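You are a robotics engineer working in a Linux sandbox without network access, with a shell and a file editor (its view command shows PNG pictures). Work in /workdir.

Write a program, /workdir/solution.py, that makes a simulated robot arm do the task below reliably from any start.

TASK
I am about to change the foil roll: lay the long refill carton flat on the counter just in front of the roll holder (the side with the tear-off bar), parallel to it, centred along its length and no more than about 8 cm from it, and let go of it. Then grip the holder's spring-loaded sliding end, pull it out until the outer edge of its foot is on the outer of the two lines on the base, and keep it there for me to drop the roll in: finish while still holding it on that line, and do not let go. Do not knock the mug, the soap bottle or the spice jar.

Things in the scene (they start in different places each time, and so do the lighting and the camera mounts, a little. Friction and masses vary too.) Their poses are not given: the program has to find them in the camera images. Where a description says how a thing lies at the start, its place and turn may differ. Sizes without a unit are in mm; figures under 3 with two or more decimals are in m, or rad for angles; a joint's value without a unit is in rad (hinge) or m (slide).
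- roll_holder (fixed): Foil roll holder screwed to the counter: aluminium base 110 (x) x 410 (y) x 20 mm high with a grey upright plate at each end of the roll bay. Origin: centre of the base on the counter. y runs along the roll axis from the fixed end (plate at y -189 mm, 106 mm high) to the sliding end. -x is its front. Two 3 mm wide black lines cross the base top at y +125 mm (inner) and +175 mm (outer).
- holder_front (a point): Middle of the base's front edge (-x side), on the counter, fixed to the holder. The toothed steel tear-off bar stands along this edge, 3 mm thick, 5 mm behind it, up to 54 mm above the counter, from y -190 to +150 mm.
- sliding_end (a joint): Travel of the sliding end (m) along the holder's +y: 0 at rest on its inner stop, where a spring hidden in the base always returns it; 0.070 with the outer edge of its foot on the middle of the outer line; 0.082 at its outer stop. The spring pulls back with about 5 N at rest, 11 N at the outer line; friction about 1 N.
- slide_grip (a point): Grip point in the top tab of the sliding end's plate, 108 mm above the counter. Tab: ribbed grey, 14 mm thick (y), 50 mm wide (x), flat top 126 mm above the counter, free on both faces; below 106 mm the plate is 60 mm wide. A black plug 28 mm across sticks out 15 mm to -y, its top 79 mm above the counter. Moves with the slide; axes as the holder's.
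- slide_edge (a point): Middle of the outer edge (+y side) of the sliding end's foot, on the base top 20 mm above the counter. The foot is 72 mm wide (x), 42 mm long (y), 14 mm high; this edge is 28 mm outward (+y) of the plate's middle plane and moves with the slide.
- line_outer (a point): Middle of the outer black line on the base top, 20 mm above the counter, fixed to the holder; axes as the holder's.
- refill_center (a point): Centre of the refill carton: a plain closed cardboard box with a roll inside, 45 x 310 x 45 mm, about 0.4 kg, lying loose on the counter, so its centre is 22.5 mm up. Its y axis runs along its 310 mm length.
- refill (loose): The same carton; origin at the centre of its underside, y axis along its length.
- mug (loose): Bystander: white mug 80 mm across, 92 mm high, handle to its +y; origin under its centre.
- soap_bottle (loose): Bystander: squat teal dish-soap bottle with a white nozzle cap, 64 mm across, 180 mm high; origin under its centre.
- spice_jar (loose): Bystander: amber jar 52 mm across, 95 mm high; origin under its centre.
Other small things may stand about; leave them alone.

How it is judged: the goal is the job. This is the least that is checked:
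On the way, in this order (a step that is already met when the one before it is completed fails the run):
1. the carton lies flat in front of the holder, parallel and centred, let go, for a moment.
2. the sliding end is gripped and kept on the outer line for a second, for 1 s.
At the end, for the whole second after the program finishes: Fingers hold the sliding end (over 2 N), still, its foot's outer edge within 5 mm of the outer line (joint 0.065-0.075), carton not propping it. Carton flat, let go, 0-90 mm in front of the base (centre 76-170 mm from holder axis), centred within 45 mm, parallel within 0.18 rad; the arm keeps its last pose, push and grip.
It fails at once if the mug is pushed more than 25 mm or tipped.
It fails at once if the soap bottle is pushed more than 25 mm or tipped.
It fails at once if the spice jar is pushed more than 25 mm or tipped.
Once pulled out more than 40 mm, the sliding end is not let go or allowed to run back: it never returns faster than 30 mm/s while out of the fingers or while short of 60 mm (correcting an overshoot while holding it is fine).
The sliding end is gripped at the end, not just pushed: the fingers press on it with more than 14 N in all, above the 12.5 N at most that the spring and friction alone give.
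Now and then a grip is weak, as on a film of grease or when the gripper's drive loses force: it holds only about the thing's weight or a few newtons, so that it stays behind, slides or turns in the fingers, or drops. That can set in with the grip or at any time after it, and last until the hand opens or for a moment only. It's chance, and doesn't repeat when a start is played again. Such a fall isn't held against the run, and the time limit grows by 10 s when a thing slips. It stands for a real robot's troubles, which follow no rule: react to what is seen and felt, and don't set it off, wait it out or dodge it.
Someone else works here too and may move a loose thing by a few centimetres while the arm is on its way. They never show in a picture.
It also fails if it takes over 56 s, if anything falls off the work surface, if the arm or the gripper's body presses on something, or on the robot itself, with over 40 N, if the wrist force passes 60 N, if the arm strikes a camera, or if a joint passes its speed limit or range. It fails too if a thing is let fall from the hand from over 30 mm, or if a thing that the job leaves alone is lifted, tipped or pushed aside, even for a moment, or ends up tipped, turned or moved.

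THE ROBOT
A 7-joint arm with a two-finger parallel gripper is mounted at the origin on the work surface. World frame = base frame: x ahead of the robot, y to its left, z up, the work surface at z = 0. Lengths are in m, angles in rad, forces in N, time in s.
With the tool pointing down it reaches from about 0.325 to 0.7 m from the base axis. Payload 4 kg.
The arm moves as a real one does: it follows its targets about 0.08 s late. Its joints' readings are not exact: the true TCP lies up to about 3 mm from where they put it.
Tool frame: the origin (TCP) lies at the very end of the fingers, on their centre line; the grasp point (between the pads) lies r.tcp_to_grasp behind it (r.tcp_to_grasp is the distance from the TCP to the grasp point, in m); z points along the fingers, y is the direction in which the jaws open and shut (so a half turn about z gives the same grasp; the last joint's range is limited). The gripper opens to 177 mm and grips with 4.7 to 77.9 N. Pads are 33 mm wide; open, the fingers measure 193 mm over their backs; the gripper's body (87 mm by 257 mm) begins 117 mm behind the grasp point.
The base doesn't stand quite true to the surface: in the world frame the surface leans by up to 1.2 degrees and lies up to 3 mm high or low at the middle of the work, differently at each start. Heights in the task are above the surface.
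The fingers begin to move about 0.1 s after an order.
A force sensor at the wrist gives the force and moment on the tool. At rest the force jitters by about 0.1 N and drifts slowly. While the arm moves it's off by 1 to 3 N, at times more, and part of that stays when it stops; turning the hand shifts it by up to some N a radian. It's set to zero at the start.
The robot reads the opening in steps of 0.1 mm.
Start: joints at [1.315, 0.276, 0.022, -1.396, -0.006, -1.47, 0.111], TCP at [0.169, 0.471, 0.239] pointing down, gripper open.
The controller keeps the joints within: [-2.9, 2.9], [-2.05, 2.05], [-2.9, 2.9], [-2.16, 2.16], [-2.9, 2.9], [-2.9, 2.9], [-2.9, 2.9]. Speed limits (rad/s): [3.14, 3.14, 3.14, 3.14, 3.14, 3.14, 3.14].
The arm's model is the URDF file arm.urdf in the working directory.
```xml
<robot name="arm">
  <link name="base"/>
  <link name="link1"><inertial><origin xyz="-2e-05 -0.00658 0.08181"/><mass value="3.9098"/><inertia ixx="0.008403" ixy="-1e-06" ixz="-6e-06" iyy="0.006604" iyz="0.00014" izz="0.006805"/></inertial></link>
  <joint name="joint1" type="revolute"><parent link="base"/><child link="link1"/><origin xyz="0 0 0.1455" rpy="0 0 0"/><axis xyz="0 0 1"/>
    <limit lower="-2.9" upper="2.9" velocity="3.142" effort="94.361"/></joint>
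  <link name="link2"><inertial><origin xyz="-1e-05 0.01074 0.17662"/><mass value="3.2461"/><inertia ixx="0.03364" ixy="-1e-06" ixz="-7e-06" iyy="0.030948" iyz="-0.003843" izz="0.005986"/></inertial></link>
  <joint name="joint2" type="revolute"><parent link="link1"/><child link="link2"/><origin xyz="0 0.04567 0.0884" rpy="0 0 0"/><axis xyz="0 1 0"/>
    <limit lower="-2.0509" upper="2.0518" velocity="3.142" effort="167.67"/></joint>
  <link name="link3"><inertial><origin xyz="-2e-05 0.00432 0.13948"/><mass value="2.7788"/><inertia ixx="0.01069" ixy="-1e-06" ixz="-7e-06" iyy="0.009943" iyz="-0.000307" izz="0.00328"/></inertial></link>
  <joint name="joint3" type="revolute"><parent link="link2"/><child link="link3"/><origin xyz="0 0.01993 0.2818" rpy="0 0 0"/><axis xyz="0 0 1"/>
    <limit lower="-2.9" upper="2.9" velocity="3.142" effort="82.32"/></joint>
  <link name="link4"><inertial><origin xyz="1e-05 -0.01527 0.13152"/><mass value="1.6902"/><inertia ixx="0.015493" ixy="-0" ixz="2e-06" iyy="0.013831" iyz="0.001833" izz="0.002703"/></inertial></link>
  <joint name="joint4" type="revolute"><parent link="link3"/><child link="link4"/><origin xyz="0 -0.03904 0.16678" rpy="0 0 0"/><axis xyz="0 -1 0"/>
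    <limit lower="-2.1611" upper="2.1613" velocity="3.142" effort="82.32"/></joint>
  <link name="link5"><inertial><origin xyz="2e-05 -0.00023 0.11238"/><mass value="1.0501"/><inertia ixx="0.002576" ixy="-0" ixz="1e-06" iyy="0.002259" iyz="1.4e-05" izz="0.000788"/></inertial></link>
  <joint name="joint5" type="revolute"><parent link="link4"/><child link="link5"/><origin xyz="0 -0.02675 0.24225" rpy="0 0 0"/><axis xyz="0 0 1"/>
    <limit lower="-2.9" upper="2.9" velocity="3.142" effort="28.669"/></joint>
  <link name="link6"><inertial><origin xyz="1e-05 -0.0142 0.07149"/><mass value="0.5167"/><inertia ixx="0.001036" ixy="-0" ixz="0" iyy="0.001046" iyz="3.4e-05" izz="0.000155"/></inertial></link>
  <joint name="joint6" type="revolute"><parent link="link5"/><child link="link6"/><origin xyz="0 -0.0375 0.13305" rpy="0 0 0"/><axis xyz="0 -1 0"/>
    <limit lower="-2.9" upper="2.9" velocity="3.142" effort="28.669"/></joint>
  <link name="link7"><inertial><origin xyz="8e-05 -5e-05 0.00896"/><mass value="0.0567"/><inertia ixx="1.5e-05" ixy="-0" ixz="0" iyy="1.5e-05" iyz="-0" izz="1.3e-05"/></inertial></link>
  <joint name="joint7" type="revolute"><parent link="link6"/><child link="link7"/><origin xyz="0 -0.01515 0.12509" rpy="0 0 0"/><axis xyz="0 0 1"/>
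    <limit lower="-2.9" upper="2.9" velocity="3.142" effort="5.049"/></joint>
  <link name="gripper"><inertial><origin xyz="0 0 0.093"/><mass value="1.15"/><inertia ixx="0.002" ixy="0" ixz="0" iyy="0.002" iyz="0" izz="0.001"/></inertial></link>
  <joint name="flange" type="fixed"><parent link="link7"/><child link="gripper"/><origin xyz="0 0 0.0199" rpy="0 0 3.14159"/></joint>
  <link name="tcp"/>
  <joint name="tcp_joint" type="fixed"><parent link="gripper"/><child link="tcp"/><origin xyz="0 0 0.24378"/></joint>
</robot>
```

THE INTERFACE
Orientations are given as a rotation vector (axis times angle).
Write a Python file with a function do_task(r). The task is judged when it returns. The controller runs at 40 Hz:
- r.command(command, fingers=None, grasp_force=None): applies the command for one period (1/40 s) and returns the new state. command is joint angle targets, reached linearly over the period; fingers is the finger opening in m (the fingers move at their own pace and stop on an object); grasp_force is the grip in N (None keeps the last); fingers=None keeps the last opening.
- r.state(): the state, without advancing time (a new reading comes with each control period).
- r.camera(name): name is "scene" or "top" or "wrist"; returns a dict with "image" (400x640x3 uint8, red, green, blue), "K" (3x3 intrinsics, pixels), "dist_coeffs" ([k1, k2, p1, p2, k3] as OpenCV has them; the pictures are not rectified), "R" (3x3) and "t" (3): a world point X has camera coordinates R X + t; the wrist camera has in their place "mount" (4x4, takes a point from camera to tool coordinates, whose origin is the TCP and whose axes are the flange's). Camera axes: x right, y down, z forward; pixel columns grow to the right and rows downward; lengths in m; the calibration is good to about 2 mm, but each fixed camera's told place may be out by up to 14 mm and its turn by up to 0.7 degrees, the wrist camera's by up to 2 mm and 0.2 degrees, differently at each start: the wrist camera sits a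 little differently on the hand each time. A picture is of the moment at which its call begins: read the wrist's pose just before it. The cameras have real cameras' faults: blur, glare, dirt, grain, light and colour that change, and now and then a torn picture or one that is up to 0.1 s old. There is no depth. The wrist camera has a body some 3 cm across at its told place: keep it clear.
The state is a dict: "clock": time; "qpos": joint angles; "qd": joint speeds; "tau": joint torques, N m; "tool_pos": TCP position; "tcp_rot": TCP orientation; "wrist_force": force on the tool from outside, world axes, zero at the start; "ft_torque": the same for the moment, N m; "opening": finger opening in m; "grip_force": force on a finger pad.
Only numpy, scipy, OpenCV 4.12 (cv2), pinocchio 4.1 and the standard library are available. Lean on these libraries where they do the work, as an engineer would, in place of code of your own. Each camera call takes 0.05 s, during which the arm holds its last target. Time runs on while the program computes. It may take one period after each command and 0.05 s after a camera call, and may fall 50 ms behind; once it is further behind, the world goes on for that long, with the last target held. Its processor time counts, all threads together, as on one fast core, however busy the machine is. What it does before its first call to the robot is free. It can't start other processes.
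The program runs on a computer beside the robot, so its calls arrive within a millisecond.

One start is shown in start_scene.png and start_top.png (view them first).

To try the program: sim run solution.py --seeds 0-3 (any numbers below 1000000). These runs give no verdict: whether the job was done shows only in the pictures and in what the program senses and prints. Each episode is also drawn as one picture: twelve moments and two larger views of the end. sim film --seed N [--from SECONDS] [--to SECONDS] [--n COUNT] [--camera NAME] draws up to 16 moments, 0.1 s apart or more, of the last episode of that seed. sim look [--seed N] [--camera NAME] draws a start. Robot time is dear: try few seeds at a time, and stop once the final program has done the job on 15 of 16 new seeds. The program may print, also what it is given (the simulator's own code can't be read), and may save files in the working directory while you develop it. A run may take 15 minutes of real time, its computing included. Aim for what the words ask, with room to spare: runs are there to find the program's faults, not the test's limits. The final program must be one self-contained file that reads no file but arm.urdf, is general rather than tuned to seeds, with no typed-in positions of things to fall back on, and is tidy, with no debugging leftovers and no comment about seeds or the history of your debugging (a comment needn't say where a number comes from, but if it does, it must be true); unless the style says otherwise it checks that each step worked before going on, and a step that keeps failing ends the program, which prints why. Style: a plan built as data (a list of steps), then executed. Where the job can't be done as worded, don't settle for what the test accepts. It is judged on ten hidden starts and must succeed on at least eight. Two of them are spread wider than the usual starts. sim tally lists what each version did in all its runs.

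View /workdir/start_scene.png

View /workdir/start_top.png

```bash
cd /workdir; ls -la; sim --help; cat arm.urdf | head -50; nproc; python3 -V
```

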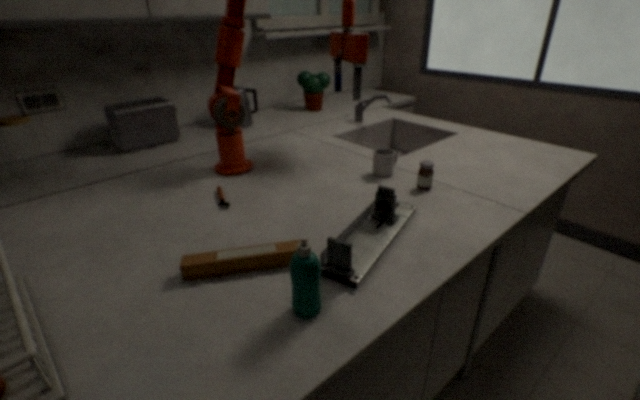

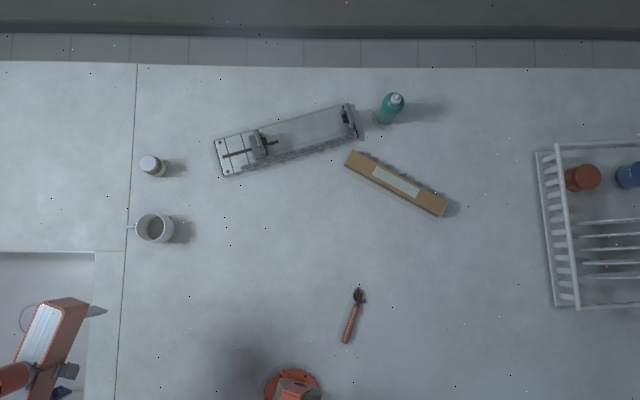

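```text
total 608
drwxr-xr-x  3 agent agent   4096 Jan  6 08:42 .
drwxr-xr-x 23 root  root    4096 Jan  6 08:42 ..
-rw-r--r--  1 agent agent   3474 Jan  1  1970 arm.urdf
drwxr-xr-x  2 agent agent   4096 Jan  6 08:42 pics
-rw-r--r--  1 agent agent 364955 Jan  1  1970 start_scene.png
-rw-r--r--  1 agent agent 235385 Jan  1  1970 start_top.png
usage: sim [-h] {run,look,film,tally} ...

positional arguments:
  {run,look,film,tally}

options:
  -h, --help            show this help message and exit
<robot name="arm">
  <link name="base"/>
  <link name="link1"><inertial><origin xyz="-2e-05 -0.00658 0.08181"/><mass value="3.9098"/><inertia ixx="0.008403" ixy="-1e-06" ixz="-6e-06" iyy="0.006604" iyz="0.00014" izz="0.006805"/></inertial></link>
  <joint name="joint1" type="revolute"><parent link="base"/><child link="link1"/><origin xyz="0 0 0.1455" rpy="0 0 0"/><axis xyz="0 0 1"/>
    <limit lower="-2.9" upper="2.9" velocity="3.142" effort="94.361"/></joint>
  <link name="link2"><inertial><origin xyz="-1e-05 0.01074 0.17662"/><mass value="3.2461"/><inertia ixx="0.03364" ixy="-1e-06" ixz="-7e-06" iyy="0.030948" iyz="-0.003843" izz="0.005986"/></inertial></link>
  <joint name="joint2" type="revolute"><parent link="link1"/><child link="link2"/><origin xyz="0 0.04567 0.0884" rpy="0 0 0"/><axis xyz="0 1 0"/>
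    <limit lower="-2.0509" upper="2.0518" velocity="3.142" effort="167.67"/></joint>
  <link name="link3"><inertial><origin xyz="-2e-05 0.00432 0.13948"/><mass value="2.7788"/><inertia ixx="0.01069" ixy="-1e-06" ixz="-7e-06" iyy="0.009943" iyz="-0.000307" izz="0.00328"/></inertial></link>
  <joint name="joint3" type="revolute"><parent link="link2"/><child link="link3"/><origin xyz="0 0.01993 0.2818" rpy="0 0 0"/><axis xyz="0 0 1"/>
    <limit lower="-2.9" upper="2.9" velocity="3.142" effort="82.32"/></joint>
  <link name="link4"><inertial><origin xyz="1e-05 -0.01527 0.13152"/><mass value="1.6902"/><inertia ixx="0.015493" ixy="-0" ixz="2e-06" iyy="0.013831" iyz="0.001833" izz="0.002703"/></inertial></link>
  <joint name="joint4" type="revolute"><parent link="link3"/><child link="link4"/><origin xyz="0 -0.03904 0.16678" rpy="0 0 0"/><axis xyz="0 -1 0"/>
    <limit lower="-2.1611" upper="2.1613" velocity="3.142" effort="82.32"/></joint>
  <link name="link5"><inertial><origin xyz="2e-05 -0.00023 0.11238"/><mass value="1.0501"/><inertia ixx="0.002576" ixy="-0" ixz="1e-06" iyy="0.002259" iyz="1.4e-05" izz="0.000788"/></inertial></link>
  <joint name="joint5" type="revolute"><parent link="link4"/><child link="link5"/><origin xyz="0 -0.02675 0.24225" rpy="0 0 0"/><axis xyz="0 0 1"/>
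    <limit lower="-2.9" upper="2.9" velocity="3.142" effort="28.669"/></joint>
  <link name="link6"><inertial><origin xyz="1e-05 -0.0142 0.07149"/><mass value="0.5167"/><inertia ixx="0.001036" ixy="-0" ixz="0" iyy="0.001046" iyz="3.4e-05" izz="0.000155"/></inertial></link>
  <joint name="joint6" type="revolute"><parent link="link5"/><child link="link6"/><origin xyz="0 -0.0375 0.13305" rpy="0 0 0"/><axis xyz="0 -1 0"/>
    <limit lower="-2.9" upper="2.9" velocity="3.142" effort="28.669"/></joint>
  <link name="link7"><inertial><origin xyz="8e-05 -5e-05 0.00896"/><mass value="0.0567"/><inertia ixx="1.5e-05" ixy="-0" ixz="0" iyy="1.5e-05" iyz="-0" izz="1.3e-05"/></inertial></link>
  <joint name="joint7" type="revolute"><parent link="link6"/><child link="link7"/><origin xyz="0 -0.01515 0.12509" rpy="0 0 0"/><axis xyz="0 0 1"/>
    <limit lower="-2.9" upper="2.9" velocity="3.142" effort="5.049"/></joint>
  <link name="gripper"><inertial><origin xyz="0 0 0.093"/><mass value="1.15"/><inertia ixx="0.002" ixy="0" ixz="0" iyy="0.002" iyz="0" izz="0.001"/></inertial></link>
  <joint name="flange" type="fixed"><parent link="link7"/><child link="gripper"/><origin xyz="0 0 0.0199" rpy="0 0 3.14159"/></joint>
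  <link name="tcp"/>
  <joint name="tcp_joint" type="fixed"><parent link="gripper"/><child link="tcp"/><origin xyz="0 0 0.24378"/></joint>
</robot>4
Python 3.13.15
```

```bash
cd /workdir; for c in run look film tally; do sim $c --help; done; ls pics; for s in 0 1 2 3 4 5 6 7 8 9 10 11; do sim look --seed $s --camera top; done; ls pics
```

```text
usage: sim run [-h] [--seeds SEEDS] [--film] program

positional arguments:
  program

options:
  -h, --help     show this help message and exit
  --seeds SEEDS
  --film
usage: sim look [-h] [--seed SEED] [--camera CAMERA]

options:
  -h, --help       show this help message and exit
  --seed SEED
  --camera CAMERA
usage: sim film [-h] [--seed SEED] [--from START] [--to STOP] [--n N]
                [--camera CAMERA]

options:
  -h, --help       show this help message and exit
  --seed SEED
  --from START
  --to STOP
  --n N
  --camera CAMERA
usage: sim tally [-h] [program]

positional arguments:
  program

options:
  -h, --help  show this help message and exit
picture: /workdir/pics/look_1.png
picture: /workdir/pics/look_2.png
picture: /workdir/pics/look_3.png
picture: /workdir/pics/look_4.png
picture: /workdir/pics/look_5.png
picture: /workdir/pics/look_6.png
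picture: /workdir/pics/look_7.png
picture: /workdir/pics/look_8.png
picture: /workdir/pics/look_9.png
picture: /workdir/pics/look_10.png
picture: /workdir/pics/look_11.png
picture: /workdir/pics/look_12.png
look_1.png
look_10.png
look_11.png
look_12.png
look_2.png
look_3.png
look_4.png
look_5.png
look_6.png
look_7.png
look_8.png
look_9.png
```

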